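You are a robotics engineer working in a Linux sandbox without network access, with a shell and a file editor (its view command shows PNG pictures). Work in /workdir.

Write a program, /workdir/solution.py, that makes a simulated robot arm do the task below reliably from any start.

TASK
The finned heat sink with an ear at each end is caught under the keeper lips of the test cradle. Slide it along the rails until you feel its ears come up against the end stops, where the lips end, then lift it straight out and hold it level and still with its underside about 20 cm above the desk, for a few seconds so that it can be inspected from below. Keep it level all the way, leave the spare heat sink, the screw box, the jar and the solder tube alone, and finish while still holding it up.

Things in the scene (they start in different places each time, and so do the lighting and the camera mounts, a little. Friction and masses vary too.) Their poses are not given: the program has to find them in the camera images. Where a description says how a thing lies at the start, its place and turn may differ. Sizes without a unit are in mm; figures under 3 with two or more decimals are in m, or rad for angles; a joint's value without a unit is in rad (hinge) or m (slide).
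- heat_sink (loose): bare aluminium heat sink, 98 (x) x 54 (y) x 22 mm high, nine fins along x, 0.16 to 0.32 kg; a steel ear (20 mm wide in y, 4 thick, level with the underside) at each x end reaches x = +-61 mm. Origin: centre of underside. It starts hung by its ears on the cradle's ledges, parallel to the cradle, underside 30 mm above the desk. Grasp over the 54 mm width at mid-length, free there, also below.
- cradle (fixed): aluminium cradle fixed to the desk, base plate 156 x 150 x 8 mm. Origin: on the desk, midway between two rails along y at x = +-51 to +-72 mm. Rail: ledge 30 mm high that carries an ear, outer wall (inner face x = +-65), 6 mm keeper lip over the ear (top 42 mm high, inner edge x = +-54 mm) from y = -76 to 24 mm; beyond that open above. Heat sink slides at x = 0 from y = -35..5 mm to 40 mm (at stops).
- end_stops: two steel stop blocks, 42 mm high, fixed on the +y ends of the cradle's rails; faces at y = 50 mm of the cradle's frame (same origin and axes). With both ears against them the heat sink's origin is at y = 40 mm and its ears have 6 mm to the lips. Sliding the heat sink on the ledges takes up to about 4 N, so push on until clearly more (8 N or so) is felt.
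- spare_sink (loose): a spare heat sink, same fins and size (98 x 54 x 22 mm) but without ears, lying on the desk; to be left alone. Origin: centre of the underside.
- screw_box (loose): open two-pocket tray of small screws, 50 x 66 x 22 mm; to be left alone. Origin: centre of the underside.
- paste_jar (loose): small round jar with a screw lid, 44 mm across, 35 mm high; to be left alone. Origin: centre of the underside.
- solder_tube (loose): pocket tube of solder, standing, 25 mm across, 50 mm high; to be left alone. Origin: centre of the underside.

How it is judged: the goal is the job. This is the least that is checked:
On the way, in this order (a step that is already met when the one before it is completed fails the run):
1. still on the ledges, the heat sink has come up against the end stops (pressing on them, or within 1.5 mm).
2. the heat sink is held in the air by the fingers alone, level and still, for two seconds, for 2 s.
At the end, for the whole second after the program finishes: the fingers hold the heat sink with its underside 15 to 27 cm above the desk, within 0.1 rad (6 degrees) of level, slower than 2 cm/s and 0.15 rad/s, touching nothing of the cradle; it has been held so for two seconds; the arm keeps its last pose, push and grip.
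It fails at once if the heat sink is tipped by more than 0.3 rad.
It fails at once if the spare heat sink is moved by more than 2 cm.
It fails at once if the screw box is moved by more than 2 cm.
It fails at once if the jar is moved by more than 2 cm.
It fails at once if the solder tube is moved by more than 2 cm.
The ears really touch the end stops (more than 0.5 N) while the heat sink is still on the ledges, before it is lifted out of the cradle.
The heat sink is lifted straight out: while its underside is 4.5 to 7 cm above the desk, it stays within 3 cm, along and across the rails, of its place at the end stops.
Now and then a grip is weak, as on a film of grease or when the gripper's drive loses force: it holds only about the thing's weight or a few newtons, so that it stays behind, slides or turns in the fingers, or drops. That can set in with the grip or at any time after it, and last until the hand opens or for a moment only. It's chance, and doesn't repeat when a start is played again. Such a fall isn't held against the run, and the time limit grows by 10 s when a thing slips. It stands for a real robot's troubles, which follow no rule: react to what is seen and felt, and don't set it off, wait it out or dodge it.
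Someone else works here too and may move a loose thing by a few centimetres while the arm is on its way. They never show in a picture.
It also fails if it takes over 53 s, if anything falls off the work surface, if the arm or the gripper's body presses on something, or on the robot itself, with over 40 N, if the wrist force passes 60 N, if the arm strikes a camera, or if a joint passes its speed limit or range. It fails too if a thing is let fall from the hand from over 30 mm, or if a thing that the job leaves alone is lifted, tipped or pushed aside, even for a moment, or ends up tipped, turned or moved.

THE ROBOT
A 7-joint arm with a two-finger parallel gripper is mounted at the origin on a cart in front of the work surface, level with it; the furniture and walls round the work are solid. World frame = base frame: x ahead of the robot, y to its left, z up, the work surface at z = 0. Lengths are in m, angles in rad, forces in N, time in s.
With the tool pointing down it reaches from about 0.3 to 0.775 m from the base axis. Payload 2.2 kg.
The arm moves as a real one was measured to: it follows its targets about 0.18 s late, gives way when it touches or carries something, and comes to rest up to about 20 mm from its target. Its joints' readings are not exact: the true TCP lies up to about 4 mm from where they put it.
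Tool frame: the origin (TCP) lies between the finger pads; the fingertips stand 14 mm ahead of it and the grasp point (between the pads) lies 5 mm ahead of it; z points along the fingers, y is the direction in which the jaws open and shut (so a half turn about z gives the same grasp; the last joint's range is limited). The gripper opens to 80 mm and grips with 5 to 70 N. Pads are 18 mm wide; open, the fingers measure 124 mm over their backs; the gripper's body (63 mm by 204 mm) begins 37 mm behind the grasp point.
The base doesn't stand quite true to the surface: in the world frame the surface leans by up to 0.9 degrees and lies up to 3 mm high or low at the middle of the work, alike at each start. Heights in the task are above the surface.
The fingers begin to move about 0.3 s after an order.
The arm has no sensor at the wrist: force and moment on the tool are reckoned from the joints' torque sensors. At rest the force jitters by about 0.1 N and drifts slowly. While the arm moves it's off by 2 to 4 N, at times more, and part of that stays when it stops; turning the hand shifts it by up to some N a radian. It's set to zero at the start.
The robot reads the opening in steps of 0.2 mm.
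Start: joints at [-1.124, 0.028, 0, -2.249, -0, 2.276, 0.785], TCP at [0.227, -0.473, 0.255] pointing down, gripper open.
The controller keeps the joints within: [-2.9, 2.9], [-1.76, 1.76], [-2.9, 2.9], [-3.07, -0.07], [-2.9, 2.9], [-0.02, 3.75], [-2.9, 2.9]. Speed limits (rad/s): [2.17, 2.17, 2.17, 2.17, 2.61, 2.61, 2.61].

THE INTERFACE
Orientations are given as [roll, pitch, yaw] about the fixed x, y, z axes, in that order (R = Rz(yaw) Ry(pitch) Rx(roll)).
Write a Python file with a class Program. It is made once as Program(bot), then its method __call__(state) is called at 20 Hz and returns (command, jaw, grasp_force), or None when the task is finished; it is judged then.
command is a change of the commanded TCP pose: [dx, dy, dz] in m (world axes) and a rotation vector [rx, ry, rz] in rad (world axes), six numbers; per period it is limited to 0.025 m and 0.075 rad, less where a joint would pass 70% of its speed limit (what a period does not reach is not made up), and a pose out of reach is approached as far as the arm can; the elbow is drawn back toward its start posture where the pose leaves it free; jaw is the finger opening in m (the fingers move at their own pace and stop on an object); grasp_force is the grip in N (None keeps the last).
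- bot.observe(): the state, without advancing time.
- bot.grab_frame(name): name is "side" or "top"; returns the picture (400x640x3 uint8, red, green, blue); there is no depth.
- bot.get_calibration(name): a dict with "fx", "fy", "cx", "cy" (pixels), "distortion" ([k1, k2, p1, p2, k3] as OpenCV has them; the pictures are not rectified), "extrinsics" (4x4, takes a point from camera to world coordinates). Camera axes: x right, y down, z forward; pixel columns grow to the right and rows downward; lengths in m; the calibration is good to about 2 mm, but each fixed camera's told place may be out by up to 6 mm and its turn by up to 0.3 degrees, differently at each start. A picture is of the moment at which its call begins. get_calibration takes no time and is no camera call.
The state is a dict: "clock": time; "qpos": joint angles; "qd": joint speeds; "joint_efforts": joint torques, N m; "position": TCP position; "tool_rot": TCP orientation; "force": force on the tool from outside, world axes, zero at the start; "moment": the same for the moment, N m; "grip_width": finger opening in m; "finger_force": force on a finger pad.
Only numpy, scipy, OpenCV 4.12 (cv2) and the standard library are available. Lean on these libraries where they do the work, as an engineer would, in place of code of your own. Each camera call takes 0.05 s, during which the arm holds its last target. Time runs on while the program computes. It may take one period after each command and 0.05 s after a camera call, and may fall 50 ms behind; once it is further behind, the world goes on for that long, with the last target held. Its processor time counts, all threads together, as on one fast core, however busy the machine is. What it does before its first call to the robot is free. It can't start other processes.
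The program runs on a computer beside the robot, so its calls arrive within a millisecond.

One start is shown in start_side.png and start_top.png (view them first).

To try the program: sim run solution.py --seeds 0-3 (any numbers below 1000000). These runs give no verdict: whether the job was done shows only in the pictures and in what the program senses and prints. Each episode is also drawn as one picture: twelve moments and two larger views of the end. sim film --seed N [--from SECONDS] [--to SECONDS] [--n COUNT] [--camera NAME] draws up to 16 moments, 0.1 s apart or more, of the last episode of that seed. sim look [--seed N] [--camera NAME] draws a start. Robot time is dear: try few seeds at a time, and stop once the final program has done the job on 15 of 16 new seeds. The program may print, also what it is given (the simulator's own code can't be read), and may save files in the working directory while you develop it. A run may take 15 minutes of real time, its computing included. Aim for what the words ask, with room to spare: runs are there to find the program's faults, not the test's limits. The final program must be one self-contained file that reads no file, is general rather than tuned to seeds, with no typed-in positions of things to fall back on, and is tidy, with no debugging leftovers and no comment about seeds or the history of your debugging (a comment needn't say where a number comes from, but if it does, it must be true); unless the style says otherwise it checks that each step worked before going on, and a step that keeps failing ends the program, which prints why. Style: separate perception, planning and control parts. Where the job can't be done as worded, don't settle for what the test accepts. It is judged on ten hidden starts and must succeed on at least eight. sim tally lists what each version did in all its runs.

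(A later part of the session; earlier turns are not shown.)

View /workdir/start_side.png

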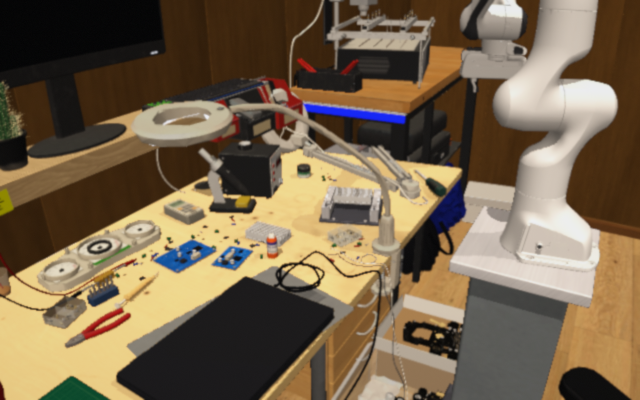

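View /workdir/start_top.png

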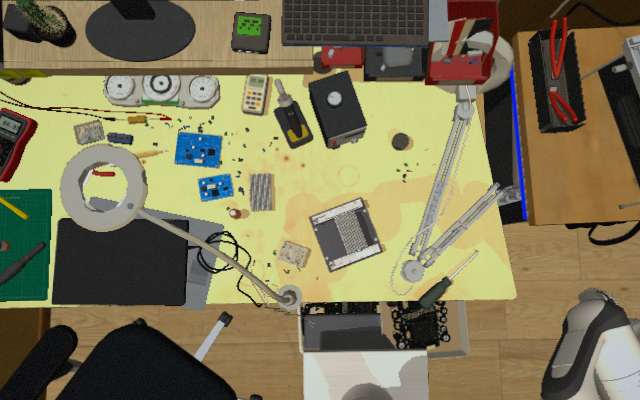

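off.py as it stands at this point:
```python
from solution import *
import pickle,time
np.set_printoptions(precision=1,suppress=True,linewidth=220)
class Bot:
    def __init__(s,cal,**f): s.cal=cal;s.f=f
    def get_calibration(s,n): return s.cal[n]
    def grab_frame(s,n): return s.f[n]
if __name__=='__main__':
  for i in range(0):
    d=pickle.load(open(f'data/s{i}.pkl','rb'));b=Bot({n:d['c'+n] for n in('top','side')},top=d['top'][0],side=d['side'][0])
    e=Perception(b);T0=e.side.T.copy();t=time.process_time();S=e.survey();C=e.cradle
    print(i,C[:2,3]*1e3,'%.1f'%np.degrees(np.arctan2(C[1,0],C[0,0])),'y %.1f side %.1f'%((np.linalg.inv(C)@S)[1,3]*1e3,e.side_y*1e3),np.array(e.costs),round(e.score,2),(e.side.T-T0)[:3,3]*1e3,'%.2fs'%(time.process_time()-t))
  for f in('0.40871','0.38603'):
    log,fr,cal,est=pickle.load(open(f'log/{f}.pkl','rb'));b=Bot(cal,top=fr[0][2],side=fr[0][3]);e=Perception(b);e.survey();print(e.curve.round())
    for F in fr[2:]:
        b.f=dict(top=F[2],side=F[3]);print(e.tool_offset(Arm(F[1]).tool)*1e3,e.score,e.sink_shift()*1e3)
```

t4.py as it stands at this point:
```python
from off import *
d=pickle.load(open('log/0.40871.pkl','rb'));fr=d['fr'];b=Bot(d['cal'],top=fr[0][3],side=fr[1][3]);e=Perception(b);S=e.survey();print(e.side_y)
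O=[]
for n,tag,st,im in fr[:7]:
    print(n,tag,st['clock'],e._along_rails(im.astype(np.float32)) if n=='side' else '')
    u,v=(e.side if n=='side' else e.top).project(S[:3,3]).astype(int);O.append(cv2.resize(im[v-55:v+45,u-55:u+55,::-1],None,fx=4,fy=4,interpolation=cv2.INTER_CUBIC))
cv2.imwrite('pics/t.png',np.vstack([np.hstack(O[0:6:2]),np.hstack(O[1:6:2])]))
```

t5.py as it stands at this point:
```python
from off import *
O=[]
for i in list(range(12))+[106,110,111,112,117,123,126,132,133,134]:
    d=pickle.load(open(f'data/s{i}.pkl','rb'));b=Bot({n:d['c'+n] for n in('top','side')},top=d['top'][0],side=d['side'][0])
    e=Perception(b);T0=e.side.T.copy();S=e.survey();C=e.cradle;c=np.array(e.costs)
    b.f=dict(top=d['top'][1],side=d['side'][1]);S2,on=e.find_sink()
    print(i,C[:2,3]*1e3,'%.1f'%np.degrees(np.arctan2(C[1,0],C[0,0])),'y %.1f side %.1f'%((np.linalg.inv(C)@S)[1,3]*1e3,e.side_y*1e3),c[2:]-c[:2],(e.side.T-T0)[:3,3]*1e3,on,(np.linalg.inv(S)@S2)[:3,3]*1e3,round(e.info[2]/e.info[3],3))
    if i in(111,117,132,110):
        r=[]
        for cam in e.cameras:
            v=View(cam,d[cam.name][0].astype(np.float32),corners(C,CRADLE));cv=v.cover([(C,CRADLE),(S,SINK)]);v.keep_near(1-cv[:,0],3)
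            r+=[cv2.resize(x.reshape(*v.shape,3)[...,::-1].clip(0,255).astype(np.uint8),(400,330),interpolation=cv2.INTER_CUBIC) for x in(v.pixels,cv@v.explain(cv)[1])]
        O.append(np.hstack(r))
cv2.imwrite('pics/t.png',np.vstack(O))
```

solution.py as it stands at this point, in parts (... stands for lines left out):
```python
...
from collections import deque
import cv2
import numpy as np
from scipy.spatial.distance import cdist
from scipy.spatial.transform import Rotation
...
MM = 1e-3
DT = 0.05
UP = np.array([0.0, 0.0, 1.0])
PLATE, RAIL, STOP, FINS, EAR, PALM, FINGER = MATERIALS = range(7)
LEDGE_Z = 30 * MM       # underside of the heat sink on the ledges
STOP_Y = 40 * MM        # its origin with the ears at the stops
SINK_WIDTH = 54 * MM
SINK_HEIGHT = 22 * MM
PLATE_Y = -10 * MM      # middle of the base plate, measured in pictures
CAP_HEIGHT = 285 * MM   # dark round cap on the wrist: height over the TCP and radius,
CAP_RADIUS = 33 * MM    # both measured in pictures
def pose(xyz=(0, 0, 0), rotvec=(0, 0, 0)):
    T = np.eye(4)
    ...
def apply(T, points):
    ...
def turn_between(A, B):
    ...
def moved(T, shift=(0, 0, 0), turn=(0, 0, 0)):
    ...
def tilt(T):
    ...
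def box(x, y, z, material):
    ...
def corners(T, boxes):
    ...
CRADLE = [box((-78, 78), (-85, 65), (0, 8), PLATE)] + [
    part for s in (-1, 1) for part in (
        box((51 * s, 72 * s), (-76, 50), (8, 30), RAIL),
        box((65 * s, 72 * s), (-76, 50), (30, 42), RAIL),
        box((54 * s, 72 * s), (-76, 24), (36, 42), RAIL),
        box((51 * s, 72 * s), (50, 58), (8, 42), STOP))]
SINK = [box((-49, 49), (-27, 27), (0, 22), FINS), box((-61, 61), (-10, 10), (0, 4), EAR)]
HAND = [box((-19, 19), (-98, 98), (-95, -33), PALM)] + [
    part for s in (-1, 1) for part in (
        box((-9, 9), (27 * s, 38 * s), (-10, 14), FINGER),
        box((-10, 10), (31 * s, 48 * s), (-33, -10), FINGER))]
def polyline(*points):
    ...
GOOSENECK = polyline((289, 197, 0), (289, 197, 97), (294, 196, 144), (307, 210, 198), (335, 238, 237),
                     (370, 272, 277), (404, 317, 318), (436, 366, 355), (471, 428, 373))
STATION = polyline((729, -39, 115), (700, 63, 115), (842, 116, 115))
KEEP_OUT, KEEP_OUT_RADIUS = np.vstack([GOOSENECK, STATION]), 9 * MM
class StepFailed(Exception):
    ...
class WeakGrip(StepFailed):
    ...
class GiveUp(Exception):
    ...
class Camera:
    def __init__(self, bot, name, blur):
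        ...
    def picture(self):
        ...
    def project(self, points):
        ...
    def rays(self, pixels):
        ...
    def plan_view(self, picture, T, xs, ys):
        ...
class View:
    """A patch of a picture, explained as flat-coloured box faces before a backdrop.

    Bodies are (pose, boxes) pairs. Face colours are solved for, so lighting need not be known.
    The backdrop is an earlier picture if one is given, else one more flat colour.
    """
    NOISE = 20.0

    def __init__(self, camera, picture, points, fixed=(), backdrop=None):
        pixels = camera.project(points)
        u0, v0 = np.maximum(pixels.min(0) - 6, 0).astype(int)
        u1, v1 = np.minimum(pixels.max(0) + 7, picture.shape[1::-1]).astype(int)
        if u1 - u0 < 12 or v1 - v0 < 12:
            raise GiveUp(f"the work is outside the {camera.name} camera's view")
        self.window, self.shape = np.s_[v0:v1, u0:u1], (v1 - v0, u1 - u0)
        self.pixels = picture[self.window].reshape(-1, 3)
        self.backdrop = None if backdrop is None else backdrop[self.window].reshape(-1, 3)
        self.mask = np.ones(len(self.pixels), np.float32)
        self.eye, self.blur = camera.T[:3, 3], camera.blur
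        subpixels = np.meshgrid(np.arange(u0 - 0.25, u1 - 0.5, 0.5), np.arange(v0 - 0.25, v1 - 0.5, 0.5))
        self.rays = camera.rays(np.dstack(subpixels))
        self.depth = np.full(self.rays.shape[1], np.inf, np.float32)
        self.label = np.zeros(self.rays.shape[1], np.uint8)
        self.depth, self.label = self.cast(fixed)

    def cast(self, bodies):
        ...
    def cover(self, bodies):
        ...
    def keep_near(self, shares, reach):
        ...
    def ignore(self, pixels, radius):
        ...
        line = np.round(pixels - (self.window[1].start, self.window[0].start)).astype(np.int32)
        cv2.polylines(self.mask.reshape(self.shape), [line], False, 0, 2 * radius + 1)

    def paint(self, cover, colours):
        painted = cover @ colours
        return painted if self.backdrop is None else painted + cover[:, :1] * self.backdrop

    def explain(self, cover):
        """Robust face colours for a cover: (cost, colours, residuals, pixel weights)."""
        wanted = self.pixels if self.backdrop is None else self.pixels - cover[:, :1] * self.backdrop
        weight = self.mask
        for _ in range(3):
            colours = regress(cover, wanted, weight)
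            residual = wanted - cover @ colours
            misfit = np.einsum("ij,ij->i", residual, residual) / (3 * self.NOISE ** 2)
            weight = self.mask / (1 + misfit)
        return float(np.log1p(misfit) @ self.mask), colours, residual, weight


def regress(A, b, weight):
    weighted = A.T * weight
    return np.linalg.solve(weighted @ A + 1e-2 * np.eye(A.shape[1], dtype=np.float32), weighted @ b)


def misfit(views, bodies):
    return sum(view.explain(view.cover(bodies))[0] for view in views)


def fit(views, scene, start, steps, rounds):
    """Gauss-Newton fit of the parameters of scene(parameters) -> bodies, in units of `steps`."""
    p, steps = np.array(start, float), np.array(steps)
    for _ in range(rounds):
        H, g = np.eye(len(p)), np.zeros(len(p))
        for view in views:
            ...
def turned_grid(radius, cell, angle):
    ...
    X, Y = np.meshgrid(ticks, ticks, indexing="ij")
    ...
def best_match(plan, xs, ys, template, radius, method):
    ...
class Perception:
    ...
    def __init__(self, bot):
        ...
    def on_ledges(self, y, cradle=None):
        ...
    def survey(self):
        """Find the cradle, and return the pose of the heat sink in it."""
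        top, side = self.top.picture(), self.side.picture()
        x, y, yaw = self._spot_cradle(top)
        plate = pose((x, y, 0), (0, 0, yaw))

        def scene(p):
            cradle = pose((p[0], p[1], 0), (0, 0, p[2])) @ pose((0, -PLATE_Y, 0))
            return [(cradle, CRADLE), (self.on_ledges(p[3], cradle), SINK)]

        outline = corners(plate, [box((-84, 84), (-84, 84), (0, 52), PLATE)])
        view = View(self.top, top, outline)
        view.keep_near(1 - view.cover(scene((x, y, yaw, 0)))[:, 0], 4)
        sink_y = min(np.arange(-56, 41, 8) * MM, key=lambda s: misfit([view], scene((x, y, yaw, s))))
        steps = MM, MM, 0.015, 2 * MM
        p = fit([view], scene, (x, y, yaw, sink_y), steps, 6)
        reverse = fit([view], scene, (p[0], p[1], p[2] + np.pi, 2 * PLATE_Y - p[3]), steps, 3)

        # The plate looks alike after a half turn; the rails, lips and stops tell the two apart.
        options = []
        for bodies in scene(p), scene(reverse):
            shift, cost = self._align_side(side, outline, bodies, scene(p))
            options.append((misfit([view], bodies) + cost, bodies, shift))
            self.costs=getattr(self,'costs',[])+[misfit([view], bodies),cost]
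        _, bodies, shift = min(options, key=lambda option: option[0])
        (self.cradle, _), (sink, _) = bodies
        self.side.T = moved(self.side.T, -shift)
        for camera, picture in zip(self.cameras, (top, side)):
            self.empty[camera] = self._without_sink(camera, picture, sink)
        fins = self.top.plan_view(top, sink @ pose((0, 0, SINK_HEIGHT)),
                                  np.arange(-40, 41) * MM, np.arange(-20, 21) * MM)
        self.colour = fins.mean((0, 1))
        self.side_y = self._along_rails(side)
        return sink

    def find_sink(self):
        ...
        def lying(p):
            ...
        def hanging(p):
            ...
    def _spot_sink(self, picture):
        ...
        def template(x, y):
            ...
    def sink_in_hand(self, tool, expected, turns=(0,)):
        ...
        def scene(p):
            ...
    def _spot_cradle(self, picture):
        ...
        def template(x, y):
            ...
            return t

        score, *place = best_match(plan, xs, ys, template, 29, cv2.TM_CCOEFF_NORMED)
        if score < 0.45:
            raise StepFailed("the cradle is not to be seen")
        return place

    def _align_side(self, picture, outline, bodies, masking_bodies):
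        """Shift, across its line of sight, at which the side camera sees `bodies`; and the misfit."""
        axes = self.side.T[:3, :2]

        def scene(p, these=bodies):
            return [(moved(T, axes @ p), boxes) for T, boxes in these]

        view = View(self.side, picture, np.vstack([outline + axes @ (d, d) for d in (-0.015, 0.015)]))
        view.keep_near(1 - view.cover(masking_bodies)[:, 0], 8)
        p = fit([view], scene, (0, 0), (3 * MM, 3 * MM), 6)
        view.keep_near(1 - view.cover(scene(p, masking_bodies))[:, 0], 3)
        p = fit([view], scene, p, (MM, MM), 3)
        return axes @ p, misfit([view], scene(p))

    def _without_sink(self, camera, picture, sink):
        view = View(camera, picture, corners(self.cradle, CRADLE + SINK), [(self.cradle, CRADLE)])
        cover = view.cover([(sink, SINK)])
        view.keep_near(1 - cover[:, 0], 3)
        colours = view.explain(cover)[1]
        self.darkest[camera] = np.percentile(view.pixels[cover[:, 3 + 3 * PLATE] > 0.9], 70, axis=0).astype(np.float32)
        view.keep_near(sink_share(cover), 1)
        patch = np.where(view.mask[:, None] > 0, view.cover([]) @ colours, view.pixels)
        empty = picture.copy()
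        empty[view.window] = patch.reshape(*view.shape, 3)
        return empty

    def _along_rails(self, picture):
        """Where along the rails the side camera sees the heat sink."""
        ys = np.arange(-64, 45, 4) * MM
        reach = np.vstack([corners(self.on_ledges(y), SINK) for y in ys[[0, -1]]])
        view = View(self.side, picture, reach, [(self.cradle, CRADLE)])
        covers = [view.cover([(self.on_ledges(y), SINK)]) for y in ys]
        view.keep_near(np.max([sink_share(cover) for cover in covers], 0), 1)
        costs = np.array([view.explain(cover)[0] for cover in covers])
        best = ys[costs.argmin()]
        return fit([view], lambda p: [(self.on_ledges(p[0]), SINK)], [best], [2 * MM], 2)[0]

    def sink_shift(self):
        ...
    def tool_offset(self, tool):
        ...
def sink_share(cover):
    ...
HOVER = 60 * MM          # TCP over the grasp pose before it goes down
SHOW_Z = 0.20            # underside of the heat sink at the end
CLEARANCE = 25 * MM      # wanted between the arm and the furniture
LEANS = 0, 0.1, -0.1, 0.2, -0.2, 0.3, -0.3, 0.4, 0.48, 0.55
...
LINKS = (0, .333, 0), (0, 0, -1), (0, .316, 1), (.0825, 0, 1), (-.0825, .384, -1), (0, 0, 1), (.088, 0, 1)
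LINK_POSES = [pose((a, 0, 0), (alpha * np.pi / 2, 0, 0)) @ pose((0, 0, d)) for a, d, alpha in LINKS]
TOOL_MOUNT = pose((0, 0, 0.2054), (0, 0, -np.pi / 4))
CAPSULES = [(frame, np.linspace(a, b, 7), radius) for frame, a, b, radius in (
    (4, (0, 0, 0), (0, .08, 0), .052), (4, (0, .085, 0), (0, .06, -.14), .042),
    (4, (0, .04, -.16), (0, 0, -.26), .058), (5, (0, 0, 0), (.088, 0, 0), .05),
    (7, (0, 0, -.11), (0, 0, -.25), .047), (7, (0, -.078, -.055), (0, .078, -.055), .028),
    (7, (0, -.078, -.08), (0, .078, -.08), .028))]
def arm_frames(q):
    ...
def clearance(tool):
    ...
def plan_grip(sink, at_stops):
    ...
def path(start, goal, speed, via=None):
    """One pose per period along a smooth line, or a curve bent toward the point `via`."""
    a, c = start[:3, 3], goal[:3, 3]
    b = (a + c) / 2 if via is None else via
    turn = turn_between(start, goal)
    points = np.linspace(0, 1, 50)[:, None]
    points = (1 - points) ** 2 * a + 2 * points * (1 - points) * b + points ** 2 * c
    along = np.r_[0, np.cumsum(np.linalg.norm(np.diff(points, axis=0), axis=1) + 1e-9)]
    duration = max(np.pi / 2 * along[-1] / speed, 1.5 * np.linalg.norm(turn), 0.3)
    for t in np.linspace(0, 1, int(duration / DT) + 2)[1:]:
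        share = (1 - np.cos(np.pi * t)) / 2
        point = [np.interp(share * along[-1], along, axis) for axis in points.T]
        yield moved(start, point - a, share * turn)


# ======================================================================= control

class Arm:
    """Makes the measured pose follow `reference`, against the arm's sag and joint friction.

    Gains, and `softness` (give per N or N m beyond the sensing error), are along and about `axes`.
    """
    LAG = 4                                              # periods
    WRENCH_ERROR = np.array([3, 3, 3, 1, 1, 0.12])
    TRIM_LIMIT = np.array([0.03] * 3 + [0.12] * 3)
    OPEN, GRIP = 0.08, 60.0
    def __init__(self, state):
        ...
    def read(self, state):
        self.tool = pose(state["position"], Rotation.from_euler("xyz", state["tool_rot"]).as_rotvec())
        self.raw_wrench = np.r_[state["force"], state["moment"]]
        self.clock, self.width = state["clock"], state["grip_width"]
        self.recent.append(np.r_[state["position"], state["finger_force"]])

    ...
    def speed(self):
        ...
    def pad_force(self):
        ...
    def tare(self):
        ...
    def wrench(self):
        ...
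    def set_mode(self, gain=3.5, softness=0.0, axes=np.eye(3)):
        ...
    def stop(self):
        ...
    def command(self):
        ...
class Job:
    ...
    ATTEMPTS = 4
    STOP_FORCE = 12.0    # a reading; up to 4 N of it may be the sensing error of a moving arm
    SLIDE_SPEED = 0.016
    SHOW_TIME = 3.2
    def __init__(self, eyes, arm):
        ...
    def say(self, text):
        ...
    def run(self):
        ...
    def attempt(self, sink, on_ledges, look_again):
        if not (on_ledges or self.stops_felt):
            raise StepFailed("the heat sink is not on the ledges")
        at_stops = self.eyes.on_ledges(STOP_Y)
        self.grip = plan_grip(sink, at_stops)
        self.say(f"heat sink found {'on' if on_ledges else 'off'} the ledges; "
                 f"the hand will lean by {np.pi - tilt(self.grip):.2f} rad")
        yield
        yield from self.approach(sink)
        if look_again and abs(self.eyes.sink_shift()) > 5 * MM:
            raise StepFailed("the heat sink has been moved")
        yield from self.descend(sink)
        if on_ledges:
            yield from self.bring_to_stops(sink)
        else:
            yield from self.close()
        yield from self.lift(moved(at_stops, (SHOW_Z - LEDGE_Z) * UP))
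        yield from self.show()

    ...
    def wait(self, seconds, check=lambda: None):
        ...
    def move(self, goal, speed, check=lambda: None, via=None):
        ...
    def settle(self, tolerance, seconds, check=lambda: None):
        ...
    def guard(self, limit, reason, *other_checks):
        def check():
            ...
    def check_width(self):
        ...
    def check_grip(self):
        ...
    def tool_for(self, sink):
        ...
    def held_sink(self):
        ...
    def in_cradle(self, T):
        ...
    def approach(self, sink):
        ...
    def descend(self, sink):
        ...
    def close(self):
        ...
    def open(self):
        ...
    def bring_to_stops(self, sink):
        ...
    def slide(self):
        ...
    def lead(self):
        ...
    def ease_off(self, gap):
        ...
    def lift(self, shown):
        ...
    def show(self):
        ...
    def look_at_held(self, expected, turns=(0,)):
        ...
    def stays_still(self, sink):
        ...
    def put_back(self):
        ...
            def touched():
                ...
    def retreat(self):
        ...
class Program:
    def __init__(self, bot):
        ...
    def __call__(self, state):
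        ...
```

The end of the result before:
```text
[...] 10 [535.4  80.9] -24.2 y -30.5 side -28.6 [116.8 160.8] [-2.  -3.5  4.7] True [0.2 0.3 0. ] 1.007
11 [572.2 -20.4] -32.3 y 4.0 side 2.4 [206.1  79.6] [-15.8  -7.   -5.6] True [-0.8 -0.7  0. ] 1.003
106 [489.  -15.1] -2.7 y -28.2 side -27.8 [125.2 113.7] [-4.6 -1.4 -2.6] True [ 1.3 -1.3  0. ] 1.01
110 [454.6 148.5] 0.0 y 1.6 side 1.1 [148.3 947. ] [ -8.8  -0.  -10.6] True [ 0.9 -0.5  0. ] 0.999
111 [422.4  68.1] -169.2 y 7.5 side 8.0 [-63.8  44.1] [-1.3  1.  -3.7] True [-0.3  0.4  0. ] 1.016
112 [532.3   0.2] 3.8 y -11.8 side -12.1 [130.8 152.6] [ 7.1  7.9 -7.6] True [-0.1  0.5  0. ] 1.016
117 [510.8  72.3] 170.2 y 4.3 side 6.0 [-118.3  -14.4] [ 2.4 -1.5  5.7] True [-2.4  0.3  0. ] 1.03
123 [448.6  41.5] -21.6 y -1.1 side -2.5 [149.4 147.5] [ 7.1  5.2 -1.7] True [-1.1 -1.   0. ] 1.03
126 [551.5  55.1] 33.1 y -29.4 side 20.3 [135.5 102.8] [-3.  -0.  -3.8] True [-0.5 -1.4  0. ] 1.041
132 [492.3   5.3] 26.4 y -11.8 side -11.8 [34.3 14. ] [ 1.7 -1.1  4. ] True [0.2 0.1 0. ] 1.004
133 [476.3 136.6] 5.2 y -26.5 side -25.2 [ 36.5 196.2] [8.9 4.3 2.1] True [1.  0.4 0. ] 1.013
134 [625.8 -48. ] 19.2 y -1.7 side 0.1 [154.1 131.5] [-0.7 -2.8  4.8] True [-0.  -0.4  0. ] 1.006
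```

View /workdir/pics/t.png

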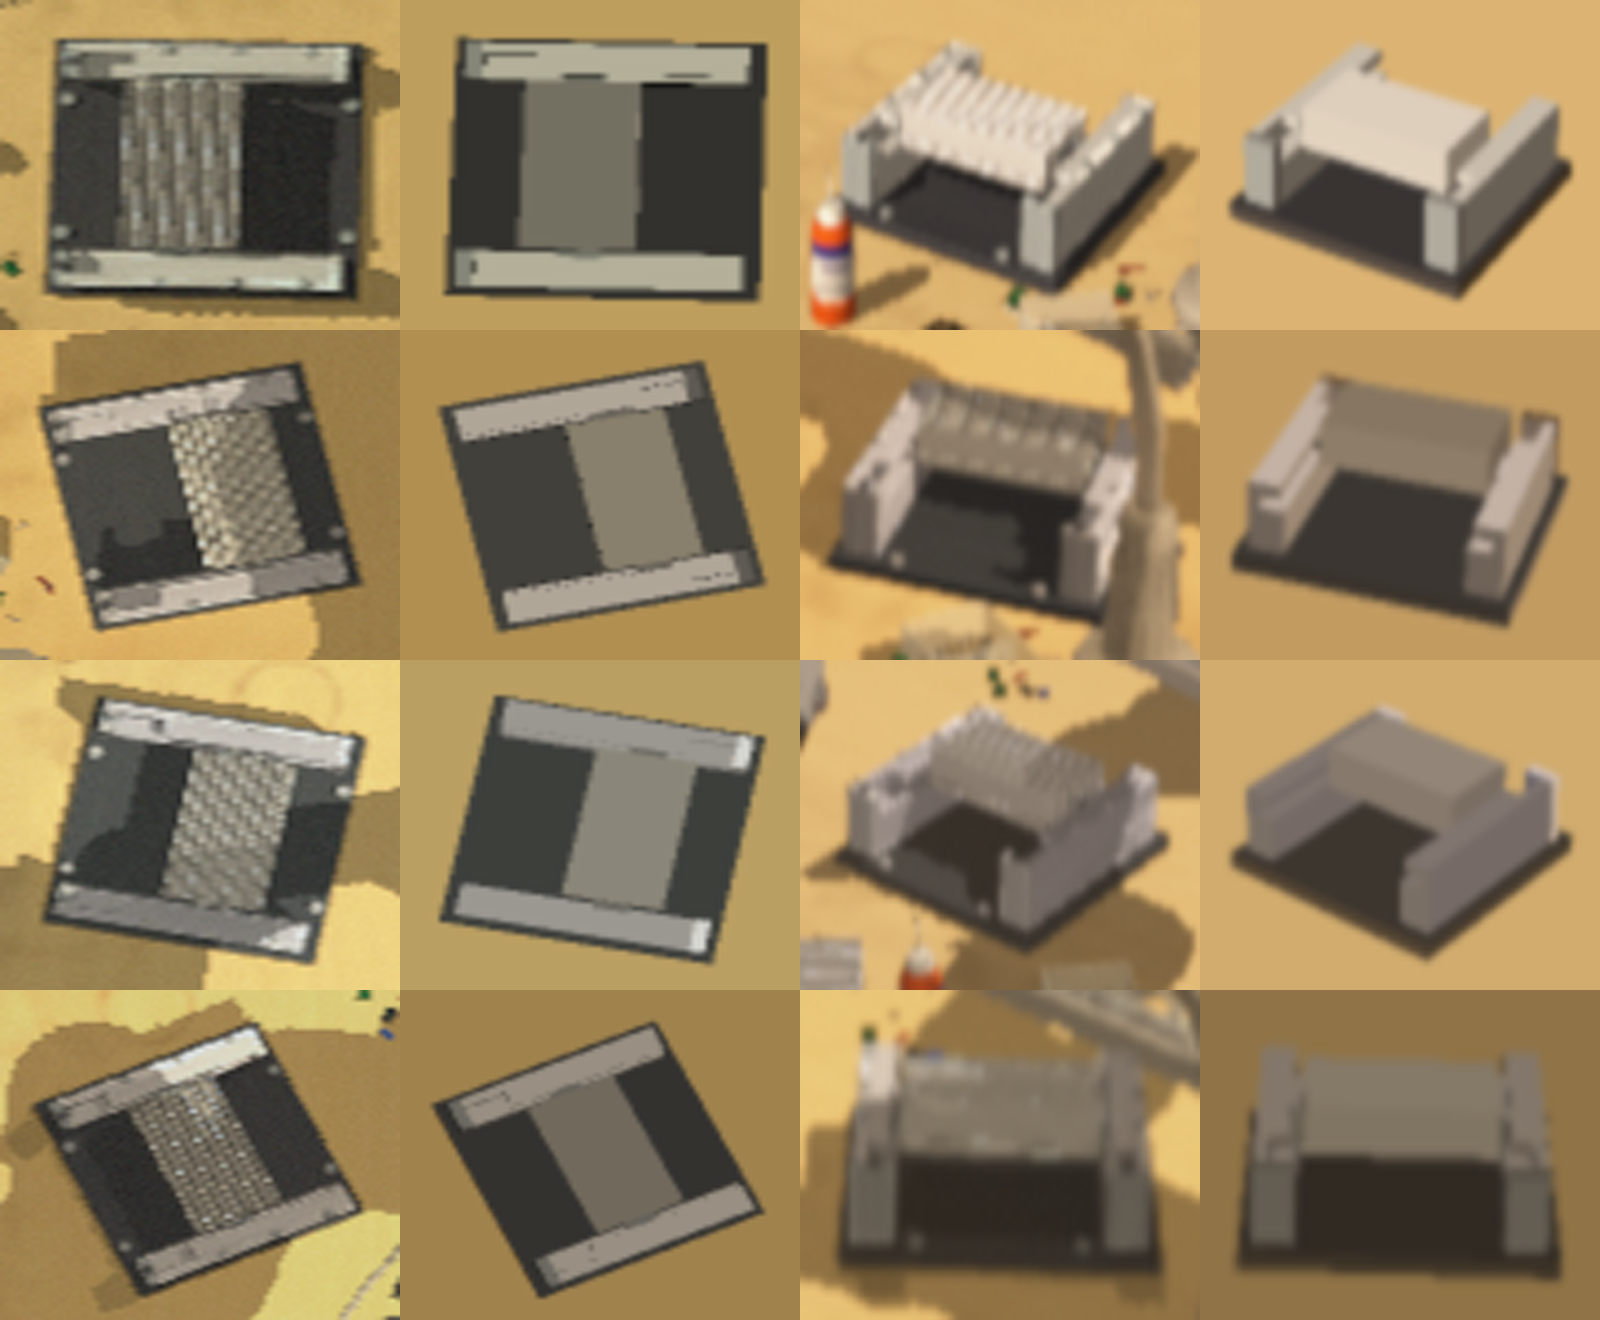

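```bash
cd /workdir; python3 - <<'E'
s=open('solution.py').read()
def rep(a,b):
    global s
    assert s.count(a)==1,a
    s=s.replace(a,b)
a=s.index("    def explain(");b=s.index("def regress")
s=s[:a]+'''    def explain(self, cover):
        """Robust face colours for a cover: (cost, colours, residuals, pixel weights)."""
        behind = 0 if self.backdrop is None else cover[:, :1] * self.backdrop
        weight, pixels, light = self.mask, self.pixels, np.float32(1)
        for _ in range(3):
            colours = regress(cover, pixels - behind, weight)
            painted = cover @ colours + behind
            if self.shadows:
                light = self.lighting(painted)
                pixels = self.pixels / light[:, None]
            residual = pixels - painted
            error = np.einsum("ij,ij->i", residual, residual) / (3 * self.NOISE ** 2)
            weight = self.mask / (1 + error)
        return float((np.log1p(error) + PEN * np.log(light) ** 2) @ self.mask), colours, residual, weight

    def lighting(self, painted):
        """Local brightness relative to `painted`; the median keeps shadows but not fine detail."""
        ratio = np.clip(self.pixels.sum(1) / np.maximum(painted.sum(1), 1), 0.55, 1.6)
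        return cv2.medianBlur((150 * ratio).astype(np.uint8).reshape(self.shape), KS).ravel() / np.float32(150)


'''+s[b:]
rep("fixed=(), backdrop=None):","fixed=(), backdrop=None, shadows=False):")
rep("self.eye, self.blur = camera.T[:3, 3], camera.blur","self.eye, self.blur, self.shadows = camera.T[:3, 3], camera.blur, shadows")
rep("view = View(self.top, top, outline)","view = View(self.top, top, outline, shadows=True)")
rep("for d in (-0.015, 0.015)]))","for d in (-0.015, 0.015)]), shadows=True)")
rep("view = View(self.side, picture, reach, [(self.cradle, CRADLE)])","view = View(self.side, picture, reach, [(self.cradle, CRADLE)], shadows=True)")
rep("DT = 0.05\n","DT = 0.05\nimport os;KS=int(os.environ.get('KS',7));PEN=float(os.environ.get('PEN',1))\n")
open('solution.py','w').write(s)
E
cat >> t5.py <<'E'
for f in['log/0.40871','log/0.38504','log/0.39225','old/0.40850','old/0.38603']:
    d=pickle.load(open(f+'.pkl','rb'));fr=d['fr'];b=Bot(d['cal'],top=fr[0][3],side=fr[1][3]);e=Perception(b);S=e.survey();b.f['side']=fr[3][3];print(f,e.sink_shift()*1e3)
E
for c in "7 1" "5 1" "7 0.3"; do set -- $c; (KS=$1 PEN=$2 OMP_NUM_THREADS=1 python3 t5.py > o_$1_$2.txt &) ; done; sleep 75; tail -n 30 o_*.txt
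```

```text
==> o_5_1.txt <==
0 [454.6 105.1] -24.3 y 8.6 side -0.8 [89.5 93.2] [ 4.8 -1.4  8.7] True [ -0.6 -11.4   0. ] 1.016
1 [533.4 121.9] 30.8 y -19.5 side -23.4 [75.3 42.3] [ 1.9  1.4 -0.7] True [0.7 0.  0. ] 1.039
2 [439.  139.8] -28.1 y -46.0 side -4.5 [75.  45.7] [-1.1 -3.1  4.7] False [ -5.9   3.1 -10.9] 1.066
3 [538.2   3. ] 5.7 y -16.8 side -15.5 [104.9  99. ] [-2.   0.4 -3.2] True [0.1 0.1 0. ] 1.005
4 [531.8   7.7] -29.1 y -6.5 side -16.4 [123.4  74.4] [-3.1 -3.   2.4] True [  0.7 -11.8   0. ] 1.033
5 [477.9 221.9] -33.3 y -35.5 side -32.6 [109.2 190.3] [-0.2 -0.6  1. ] False [ 0.8  0.7 -2.6] 1.061
6 [519.5  70. ] -8.5 y -9.5 side -7.9 [ 77.6 122.8] [-0.9 -0.4 -0.2] True [-0.8  0.1  0. ] 1.029
7 [547.3 117.5] -18.8 y -0.8 side 1.0 [124.3 136.4] [-1.2 -1.3  1.2] True [ 0.2 -0.2  0. ] 1.029
8 [539.6 115.1] 19.7 y -18.3 side -27.5 [115.6  93.1] [ 2.1  1.9 -1.3] False [-1.1  1.9  4.9] 1.125
9 [543.9  76.5] 18.9 y 2.9 side 11.6 [121.2 245.7] [ 3.3 -2.2  8.1] False [-1.9  1.2 -3.7] 1.07
10 [535.4  80.9] -24.3 y -47.6 side -27.4 [80.6 36.3] [-1.6 -3.   4.3] True [ 1.2 17.2  0. ] 0.995
11 [572.6 -19.7] -32.2 y -56.6 side 4.2 [127.7  26.8] [-13.   -5.6  -4.9] False [ 3.3  5.3 -3.8] 1.082
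106 [489.2 -14.9] -2.8 y -29.5 side -27.9 [86.4 90.8] [-4.4 -1.5 -2.1] True [0.9 0.5 0. ] 1.021
110 [454.9 149.2] 0.1 y 0.2 side -8.5 [39.3 -6.2] [-1.8  1.1 -4.5] False [2.8 0.6 5.2] 1.151
111 [418.5  89. ] 10.6 y -20.8 side -37.1 [63.  26.5] [-3.1 -2.   0.2] False [ 0.2 -5.2  4.6] 1.075
112 [532.    0.7] 3.9 y 36.6 side -20.4 [76.8 28.9] [ 4.7  4.8 -4.2] False [-3.2  3.1 15.5] 1.094
117 [513.6  91.3] -9.7 y -23.4 side -23.0 [42.1 32.3] [ 1.6 -1.5  4.8] True [ 3.3 -0.3  0. ] 1.012
123 [448.8  42. ] -21.4 y -49.1 side -7.6 [66.7 27.4] [ 4.   2.7 -0.5] False [  1.6   8.9 -22.6] 1.262
126 [551.5  55.1] 33.1 y -30.0 side -31.5 [70.4 50.1] [-2.8  0.  -3.6] True [ 3.2 -0.4  0. ] 1.036
132 [492.3   5.1] 26.4 y -9.9 side -11.0 [32.8  0.4] [ 1.6 -0.9  3.5] True [ 0.4 -1.4  0. ] 0.999
133 [476.3 135.9] 5.2 y 37.8 side -22.9 [53.1 57.3] [7.6 4.1 0.9] False [ -6.6 -11.6   2.5] 1.069
134 [625.6 -47.9] 19.3 y 41.5 side 2.0 [132.   54.9] [-0.3 -2.4  4.5] False [-2.8  0.3 10.4] 1.079
log/0.40871 -2.9800563641107938
log/0.38504 -0.3089340130993032
log/0.39225 -0.45318777400548893
old/0.40850 0.2140450654455929
old/0.38603 -0.16024064620303885

==> o_7_0.3.txt <==
0 [454.5 105. ] -24.3 y 15.3 side -1.2 [122.1 141.1] [ 5.3 -1.3  9. ] True [ -0.6 -18.1   0. ] 1.014
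1 [533.3 121.8] 30.8 y -45.7 side -32.1 [84.1 90.5] [2.6 0.  2.8] False [ 0.5 26.9  6.5] 1.192
2 [439.1 139.9] -28.2 y -28.4 side -5.3 [118.4  84.3] [-1.4 -3.4  5. ] False [-3.5 19.8 -0.9] 1.12
3 [538.2   3. ] 5.7 y -16.6 side -15.7 [109.4 140.1] [-2.   0.4 -3.2] True [ 0.1 -0.1  0. ] 1.005
4 [531.8   7.7] -29.1 y 0.2 side -16.6 [147.6  79.5] [-3.4 -3.2  2.3] True [ -0.1 -18.4   0. ] 1.034
5 [477.9 222. ] -33.2 y -13.5 side -31.9 [103.3 202.1] [ 0.4 -0.1  0.6] False [  0.3 -18.3  -3.9] 1.079
6 [519.5  70. ] -8.5 y -9.5 side -8.2 [ 99.3 170.5] [-1.2 -0.6 -0.1] True [-0.1  0.   0. ] 1.012
7 [547.3 117.5] -18.8 y -0.9 side 1.1 [141.1 207. ] [-1.1 -1.3  1.3] True [0.2 0.1 0. ] 1.023
8 [539.6 115. ] 19.7 y -18.2 side -19.2 [147.9 333.4] [ 2.2  3.5 -4.3] True [ 0.1 -0.3  0. ] 1.031
9 [543.9  76.5] 19.0 y 2.8 side 6.3 [153.1 103.9] [ 3.5 -3.4 10.7] True [0.5 0.3 0. ] 1.01
10 [535.3  80.8] -24.3 y -47.3 side -27.5 [95.9 54.5] [-1.7 -3.1  4.4] True [ 1.2 16.8  0. ] 0.998
11 [572.4 -20. ] -32.3 y -19.9 side 4.0 [159.4 105.8] [-13.5  -6.   -4.8] False [-2.3 19.9  0.1] 1.102
106 [489.1 -14.7] -2.8 y -3.7 side -27.1 [79.6 94.2] [-4.5 -1.4 -2.4] False [ -2.9 -19.6  -0.3] 1.136
110 [454.7 148.6] 0.1 y -18.9 side -15.5 [112.9 -80. ] [-1.5 -0.1 -1.6] False [ 3.7 16.6  7.4] 1.257
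111 [418.5  88.9] 10.6 y 35.9 side -43.9 [70.6 76.9] [-2.7 -2.8  2.4] False [-6.8 -4.1 12. ] 1.206
112 [532.1   0.4] 3.8 y 23.2 side -21.8 [90.6 51.2] [ 5.4  4.8 -3.4] False [-2.3 -7.2  9.7] 1.076
117 [513.8  91.3] -9.7 y -4.2 side -22.4 [57.2  8.4] [ 1.9 -1.3  4.6] True [  3.5 -18.3   0. ] 1.013
123 [448.9  41.9] -21.4 y -31.3 side -10.6 [71.4 30.6] [2.6 1.5 0.2] False [ 2.6 16.6 -4.4] 1.098
126 [551.4  55.1] 33.1 y -44.5 side -44.5 [127.2  53.8] [-1.4 -1.8  1.8] False [ 3.6 16.6  7.1] 1.236
132 [492.4   5.1] 26.4 y -28.5 side -15.7 [ 59.8 -37.5] [ 2.  -1.7  5.5] True [ 0.3 16.4  0. ] 1.027
133 [476.2 136.3] 5.2 y -0.5 side -23.3 [ 41.  107.9] [9.3 4.8 1.6] False [ -2.8 -10.2   4. ] 1.206
134 [625.6 -48. ] 19.3 y 41.7 side 0.6 [171.9  72.1] [-0.5 -2.6  4.7] False [-3.  -1.3 11.7] 1.112
log/0.40871 -0.9885005716076534
log/0.38504 -0.2827088183504148
log/0.39225 -0.5965865190378193
old/0.40850 0.21991727649244702
old/0.38603 -0.38948089302401995

==> o_7_1.txt <==
0 [454.5 105.1] -24.3 y 6.8 side -1.2 [197.8 109.4] [ 5.4 -1.3  9.2] True [-0.5 -9.6  0. ] 1.014
1 [533.4 121.9] 30.8 y -19.5 side -20.2 [77.2 53.5] [ 1.7  1.8 -1.7] True [0.7 0.2 0. ] 1.017
2 [439.1 139.9] -28.1 y -5.2 side -5.6 [131.4 147.4] [-1.2 -3.5  5.4] True [-0.9 -0.1  0. ] 1.01
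3 [538.2   3. ] 5.7 y -16.6 side -15.7 [109.6 140.6] [-2.   0.4 -3.2] True [ 0.1 -0.1  0. ] 1.005
4 [531.8   7.7] -29.1 y -6.8 side -16.6 [150.2  91.5] [-3.3 -3.2  2.4] True [  0.1 -11.4   0. ] 1.033
5 [477.9 222. ] -33.3 y -35.8 side -33.3 [117.5 250.7] [-0.4 -0.9  1.3] True [-0.3  1.1  0. ] 1.048
6 [519.5  70. ] -8.5 y -9.5 side -8.2 [ 99.9 172.6] [-1.2 -0.6 -0.1] True [-0.1  0.   0. ] 1.012
7 [547.3 117.5] -18.8 y -0.9 side 1.1 [141.7 208.2] [-1.1 -1.3  1.3] True [0.2 0.1 0. ] 1.023
8 [539.6 115. ] 19.7 y -18.2 side -19.2 [148.2 338. ] [ 2.2  3.5 -4.3] True [ 0.1 -0.3  0. ] 1.031
9 [543.9  76.5] 19.0 y 2.8 side 6.3 [155.6 105.3] [ 3.5 -3.4 10.7] True [0.5 0.3 0. ] 1.01
10 [535.4  80.8] -24.2 y -29.9 side -28.0 [100.9  84.5] [-1.7 -3.2  4.6] True [ 0.3 -0.2  0. ] 1.004
11 [572.5 -20.1] -32.2 y 2.5 side 2.6 [181.4 184.3] [-15.2  -6.8  -5.3] True [-0.7  0.4  0. ] 1.016
106 [489.3 -15. ] -2.7 y -29.3 side -27.6 [109.1 106.5] [-4.5 -1.6 -2.1] True [0.8 0.2 0. ] 1.02
110 [454.8 148.7] 0.1 y 0.4 side -8.1 [97.1 -0.9] [-3.1  0.6 -5. ] False [4.  0.8 6.4] 1.166
111 [418.5  88.9] 10.6 y 35.9 side -43.9 [68.3 76. ] [-2.7 -2.8  2.4] False [-6.8 -4.1 12. ] 1.206
112 [532.    0.5] 3.9 y 36.9 side -20.9 [101.   54.2] [ 5.3  5.  -3.9] False [-3.5  4.3 18. ] 1.078
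117 [513.8  91.3] -9.8 y -23.4 side -23.0 [46.8 42.8] [ 1.7 -1.5  4.8] True [ 3.1 -0.4  0. ] 1.012
123 [448.9  41.9] -21.4 y -2.4 side -3.0 [ 79.9 109.2] [ 6.8  4.9 -1.5] True [-1.5 -0.3  0. ] 1.035
126 [551.5  55.1] 33.1 y -29.8 side -31.3 [98.7 72.7] [-2.8  0.  -3.6] True [ 3.3 -1.3  0. ] 1.03
132 [492.3   5.1] 26.4 y -10.0 side -10.8 [43.6 -4.1] [ 1.6 -0.9  3.6] True [ 0.3 -1.5  0. ] 1.0
133 [476.1 136.2] 5.2 y 24.9 side -22.0 [ 67.8 139.3] [8.6 4.7 1. ] True [-4.5 -7.   0. ] 1.009
134 [625.9 -48. ] 19.2 y -2.9 side 0.4 [164.1 100.2] [-0.5 -2.7  4.9] True [-0.1  0.8  0. ] 1.008
log/0.40871 -0.9338665429975349
log/0.38504 -0.4227353234474082
log/0.39225 -0.6284551485048404
old/0.40850 0.07841385472844714
old/0.38603 -0.300549509706316
```

```bash
cd /workdir; python3 - <<'E'
s=open('solution.py').read()
def rep(a,b):
    global s
    assert s.count(a)==1,a
    s=s.replace(a,b)
rep("import os;KS=int(os.environ.get('KS',7));PEN=float(os.environ.get('PEN',1))\n","")
rep("PEN * np.log","np.log");rep("KS)","7)")
a=s.index("        outline = corners(plate");b=s.index("        for camera, picture in zip(self.cameras, (top, side))")
s=s[:a]+'''        view = View(self.top, top, corners(plate, [box((-84, 84), (-84, 84), (0, 52), PLATE)]))
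        view.keep_near(1 - view.cover(scene((x, y, yaw, 0)))[:, 0], 4)
        sink_y = min(np.arange(-56, 41, 8) * MM, key=lambda s: misfit([view], scene((x, y, yaw, s))))
        steps = MM, MM, 0.015, 2 * MM
        p = fit([view], scene, (x, y, yaw, sink_y), steps, 7)
        reverse = fit([view], scene, (p[0], p[1], p[2] + np.pi, 2 * PLATE_Y - p[3]), steps, 3)

        # Only fine detail of the rails tells which end has the stops, so shadows are discounted.
        view.shadows = True
        self.costs = [misfit([view], scene(q)) for q in (p, reverse)]
        bodies = min(scene(p), scene(reverse), key=lambda b: misfit([view], b))
        (self.cradle, _), (sink, _) = bodies
        self._align_side(side, bodies)
'''+s[b:]
a=s.index("    def _align_side");b=s.index("    def _without_sink")
s=s[:a]+'''    def _align_side(self, picture, bodies):
        """Shift the side camera across its line of sight until it agrees on where `bodies` are."""
        axes = self.side.T[:3, :2]

        def scene(p):
            return [(moved(T, axes @ p), boxes) for T, boxes in bodies]

        view = View(self.side, picture, corners(self.cradle, [box((-95, 95), (-100, 80), (-10, 65), PLATE)]))
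        p = 0, 0
        for reach, step, rounds in (8, 3 * MM, 7), (3, MM, 4):
            view.keep_near(1 - view.cover(scene(p))[:, 0], reach)
            p = fit([view], scene, p, (step, step), rounds)
        self.side.T = moved(self.side.T, -axes @ p)

'''+s[b:]
rep('''        self.raw_wrench = np.r_[state["force"], state["moment"]]
''','''        to_wrist = -self.MOMENT_ARM * self.tool[:3, 2]
        self.raw_wrench = np.r_[state["force"], state["moment"] + np.cross(to_wrist, state["force"])]
''')
rep('''    WRENCH_ERROR =''','''    MOMENT_ARM = 0.2                                     # the moment is read about a point this far behind the TCP
    WRENCH_ERROR =''')
rep("abs(self.eyes.sink_shift()) > 5 * MM","abs(self.eyes.sink_shift()) > 9 * MM")
open('solution.py','w').write(s)
t=open('t5.py').read().replace("c[2:]-c[:2]","c[1:]-c[:1]");open('t5.py','w').write(t)
E
cat > t6.py <<'E'
from off import *
d=pickle.load(open('data/s3.pkl','rb'));cal={n:d['c'+n] for n in('top','side')}
ref=cv2.cvtColor(d['top'][0],cv2.COLOR_RGB2GRAY);sift=cv2.SIFT_create();k0,d0=sift.detectAndCompute(ref,None)
import sys
for i,f in enumerate(open(sys.argv[1]).read().split()):
    im=np.ascontiguousarray(cv2.imread(f)[...,::-1]);k,dd=sift.detectAndCompute(cv2.cvtColor(im,cv2.COLOR_RGB2GRAY),None)
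    m=cv2.BFMatcher(crossCheck=True).match(dd,d0);H=cv2.findHomography(np.float32([k[x.queryIdx].pt for x in m]),np.float32([k0[x.trainIdx].pt for x in m]),cv2.RANSAC,2)[0]
    c=Camera(Bot(cal),'top',1);P=np.array([(x,y,0.) for x in(.3,.5,.7) for y in(-.2,.1,.4)]);px=cv2.perspectiveTransform(c.project(P)[None],np.linalg.inv(H))[0]
    _,r,t=cv2.solvePnP(P,px,c.K,c.distortion);cc=dict(cal,top=dict(cal['top'],extrinsics=np.linalg.inv(pose(t.ravel(),r.ravel()))))
    e=Perception(Bot(cc,top=im,side=d['side'][0]));e._align_side=lambda *a:0;e._along_rails=lambda *a:0;S=e.survey();C=e.cradle
    print('%d:%.0f,%.0f,%.0f/y%.0f/%.0f'%(i,*(C[:2,3]*1e3),np.degrees(np.arctan2(C[1,0],C[0,0])),(np.linalg.inv(C)@S)[1,3]*1e3,e.costs[1]-e.costs[0]),end='  ')
E
export OMP_NUM_THREADS=1; python3 t5.py > o1.txt & python3 t6.py looks.txt > o2.txt & 
for s in $(seq 200 249); do sim look --seed $s --camera top; done | awk '{print $2}' > looks2.txt; wait; cat o1.txt o2.txt; echo; python3 t6.py looks2.txt
```

```text
0 [454.5 105.1] -24.3 y -2.8 side -1.4 [141.] [ 5.4 -1.5  9.4] True [-0.5 -0.   0. ] 1.008
1 [533.3 121.9] 30.9 y -19.5 side -15.9 [79.3] [ 1.1  2.4 -3.5] True [0.3 0.9 0. ] 1.011
2 [439.  139.7] -28.3 y -4.1 side -5.3 [200.2] [-1.1 -3.4  5.4] True [-0.6 -1.   0. ] 1.008
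3 [538.2   3.1] 5.7 y -16.2 side -15.7 [117.5] [-2.   0.4 -3.2] True [ 0.1 -0.5  0. ] 1.0
4 [531.9   7.7] -29.1 y -19.3 side -17.6 [138.5] [-3.9 -3.7  2.7] True [0.1 0.5 0. ] 1.035
5 [477.9 222. ] -33.3 y -35.9 side -33.5 [116.7] [-0.6 -1.   1.3] True [-0.4  1.1  0. ] 1.04
6 [519.5  70. ] -8.5 y -9.6 side -8.6 [103.2] [-1.3 -0.7 -0.1] True [-0.9  0.1  0. ] 1.031
7 [547.3 117.5] -18.8 y -1.1 side 1.2 [142.6] [-1.3 -1.4  1.3] True [0.1 0.  0. ] 1.027
8 [539.6 115. ] 19.7 y -18.0 side -16.9 [151.9] [ 2.2  3.9 -5.2] True [ 0.3 -0.1  0. ] 1.02
9 [544.   76.5] 19.0 y 2.8 side 6.0 [144.8] [ 3.7 -3.4 10.8] True [0.7 0.2 0. ] 1.013
10 [535.4  80.9] -24.2 y -30.5 side -28.3 [90.8] [-2.  -3.5  4.7] True [0.2 0.3 0. ] 1.009
11 [572.2 -20.4] -32.3 y 4.0 side 2.7 [184.1] [-15.8  -7.   -5.6] True [-0.9 -0.6  0. ] 1.003
106 [489.  -15.1] -2.7 y -28.2 side -26.8 [111.] [-4.6 -1.5 -2.5] True [ 1.2 -1.3  0. ] 1.011
110 [454.6 148.5] 0.0 y 1.6 side 1.5 [101.9] [ -9.9  -0.5 -11. ] True [ 0.  -0.5  0. ] 1.002
111 [418.6  87.8] 10.7 y -27.6 side -25.4 [83.7] [-1.4  1.  -3.8] True [ 0.5 -0.4  0. ] 1.014
112 [532.3   0.2] 3.8 y -11.8 side -8.9 [105.1] [ 7.4  8.2 -8. ] True [-0.   1.1  0. ] 1.013
117 [514.1  91.7] -9.8 y -24.0 side -24.1 [33.9] [ 3.4 -1.   5.9] True [ 2.6 -0.3  0. ] 1.043
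123 [448.6  41.5] -21.6 y -1.1 side -1.7 [105.2] [ 7.1  5.3 -1.8] True [-1.1 -0.9  0. ] 1.03
126 [551.5  55.1] 33.1 y -29.4 side -28.5 [112.7] [-3.  -0.  -3.8] True [-0.5 -1.4  0. ] 1.041
132 [492.3   5.3] 26.4 y -11.7 side -11.8 [38.2] [ 1.7 -1.1  4. ] True [ 0.3 -0.   0. ] 1.004
133 [476.3 136.6] 5.2 y -26.5 side -24.6 [38.4] [8.9 4.3 2.1] True [1.  0.4 0. ] 1.013
134 [625.8 -48. ] 19.2 y -1.7 side 0.5 [163.5] [-0.7 -2.8  4.8] True [-0.  -0.4  0. ] 1.006
log/0.40871 -2.0292845829284554
log/0.38504 -0.4507454428592447
log/0.39225 -0.6600422044331887
old/0.40850 0.1102753728578175
old/0.38603 -0.23881891847945919
0:536,-12,-31/y-9/187  1:569,51,7/y2/122  2:501,74,-14/y-15/154  3:453,23,25/y-29/118  4:535,40,-26/y-5/181  5:454,47,1/y-25/112  6:497,-15,-2/y-28/88  7:566,-25,16/y-31/116  8:533,50,-10/y-30/148  9:522,184,12/y-29/177  10:466,145,0/y2/88  11:419,88,11/y-28/115  12:534,-12,4/y-12/103  13:515,65,21/y-10/103  14:453,93,14/y-8/134  15:469,125,22/y-29/135  16:556,159,31/y-11/133  17:517,85,-10/y-24/35  18:455,62,9/y-5/111  19:527,126,19/y-18/176  20:475,31,11/y-10/115  21:501,40,6/y-1/89  22:534,-2,-20/y-14/133  23:447,29,-22/y-1/91  24:560,71,17/y3/185  25:519,-31,-22/y-2/117  26:549,52,33/y-29/126  27:499,97,28/y-11/92  28:518,163,-6/y-11/99  29:441,8,27/y-5/21  30:548,-23,-6/y-15/109  31:461,142,-1/y-10/93  32:488,4,27/y-12/28  33:473,127,5/y-27/17  34:626,-44,19/y-1/153  35:493,18,34/y-26/100  
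0:534,128,-22/y-13/129  1:590,-50,6/y-12/110  2:538,-1,-7/y4/126  3:563,76,-18/y0/121  4:532,161,-19/y-27/118  5:491,145,-33/y-34/67  6:523,171,0/y-1/52  7:587,-32,-31/y-31/91  8:565,80,10/y-6/162  9:475,108,15/y-6/73  10:450,88,0/y-21/80  11:544,29,10/y3/50  12:451,53,16/y-21/6  13:483,43,-7/y-1/92  14:560,-34,28/y-1/85  15:509,107,24/y-31/70  16:476,147,7/y3/132  17:519,41,11/y2/113  18:534,126,9/y-23/108  19:461,135,34/y-3/89  20:513,70,29/y-3/102  21:433,86,2/y4/51  22:537,47,25/y-31/111  23:515,209,-33/y1/91  24:478,91,12/y-8/121  25:564,-46,-19/y-7/146  26:460,143,23/y-31/77  27:571,-29,22/y-17/101  28:523,55,-28/y-18/149  29:439,118,23/y3/28  30:456,48,14/y-24/91  31:536,95,-6/y-19/89  32:503,56,-16/y-23/137  33:443,93,8/y-8/88  34:582,-17,-26/y-15/59  35:459,31,-28/y-19/102  36:440,122,27/y-9/123  37:532,28,20/y-31/131  38:453,157,6/y-8/108  39:513,73,-6/y-24/144  40:552,67,-5/y-32/141  41:501,20,-5/y-13/89  42:532,42,-26/y-22/176  43:587,-29,-25/y-15/164  44:462,28,11/y-32/115  45:459,78,-26/y-15/124  46:460,143,15/y-26/144  47:444,25,5/y-24/50  48:501,69,18/y-21/99  49:440,107,7/y-15/103
```

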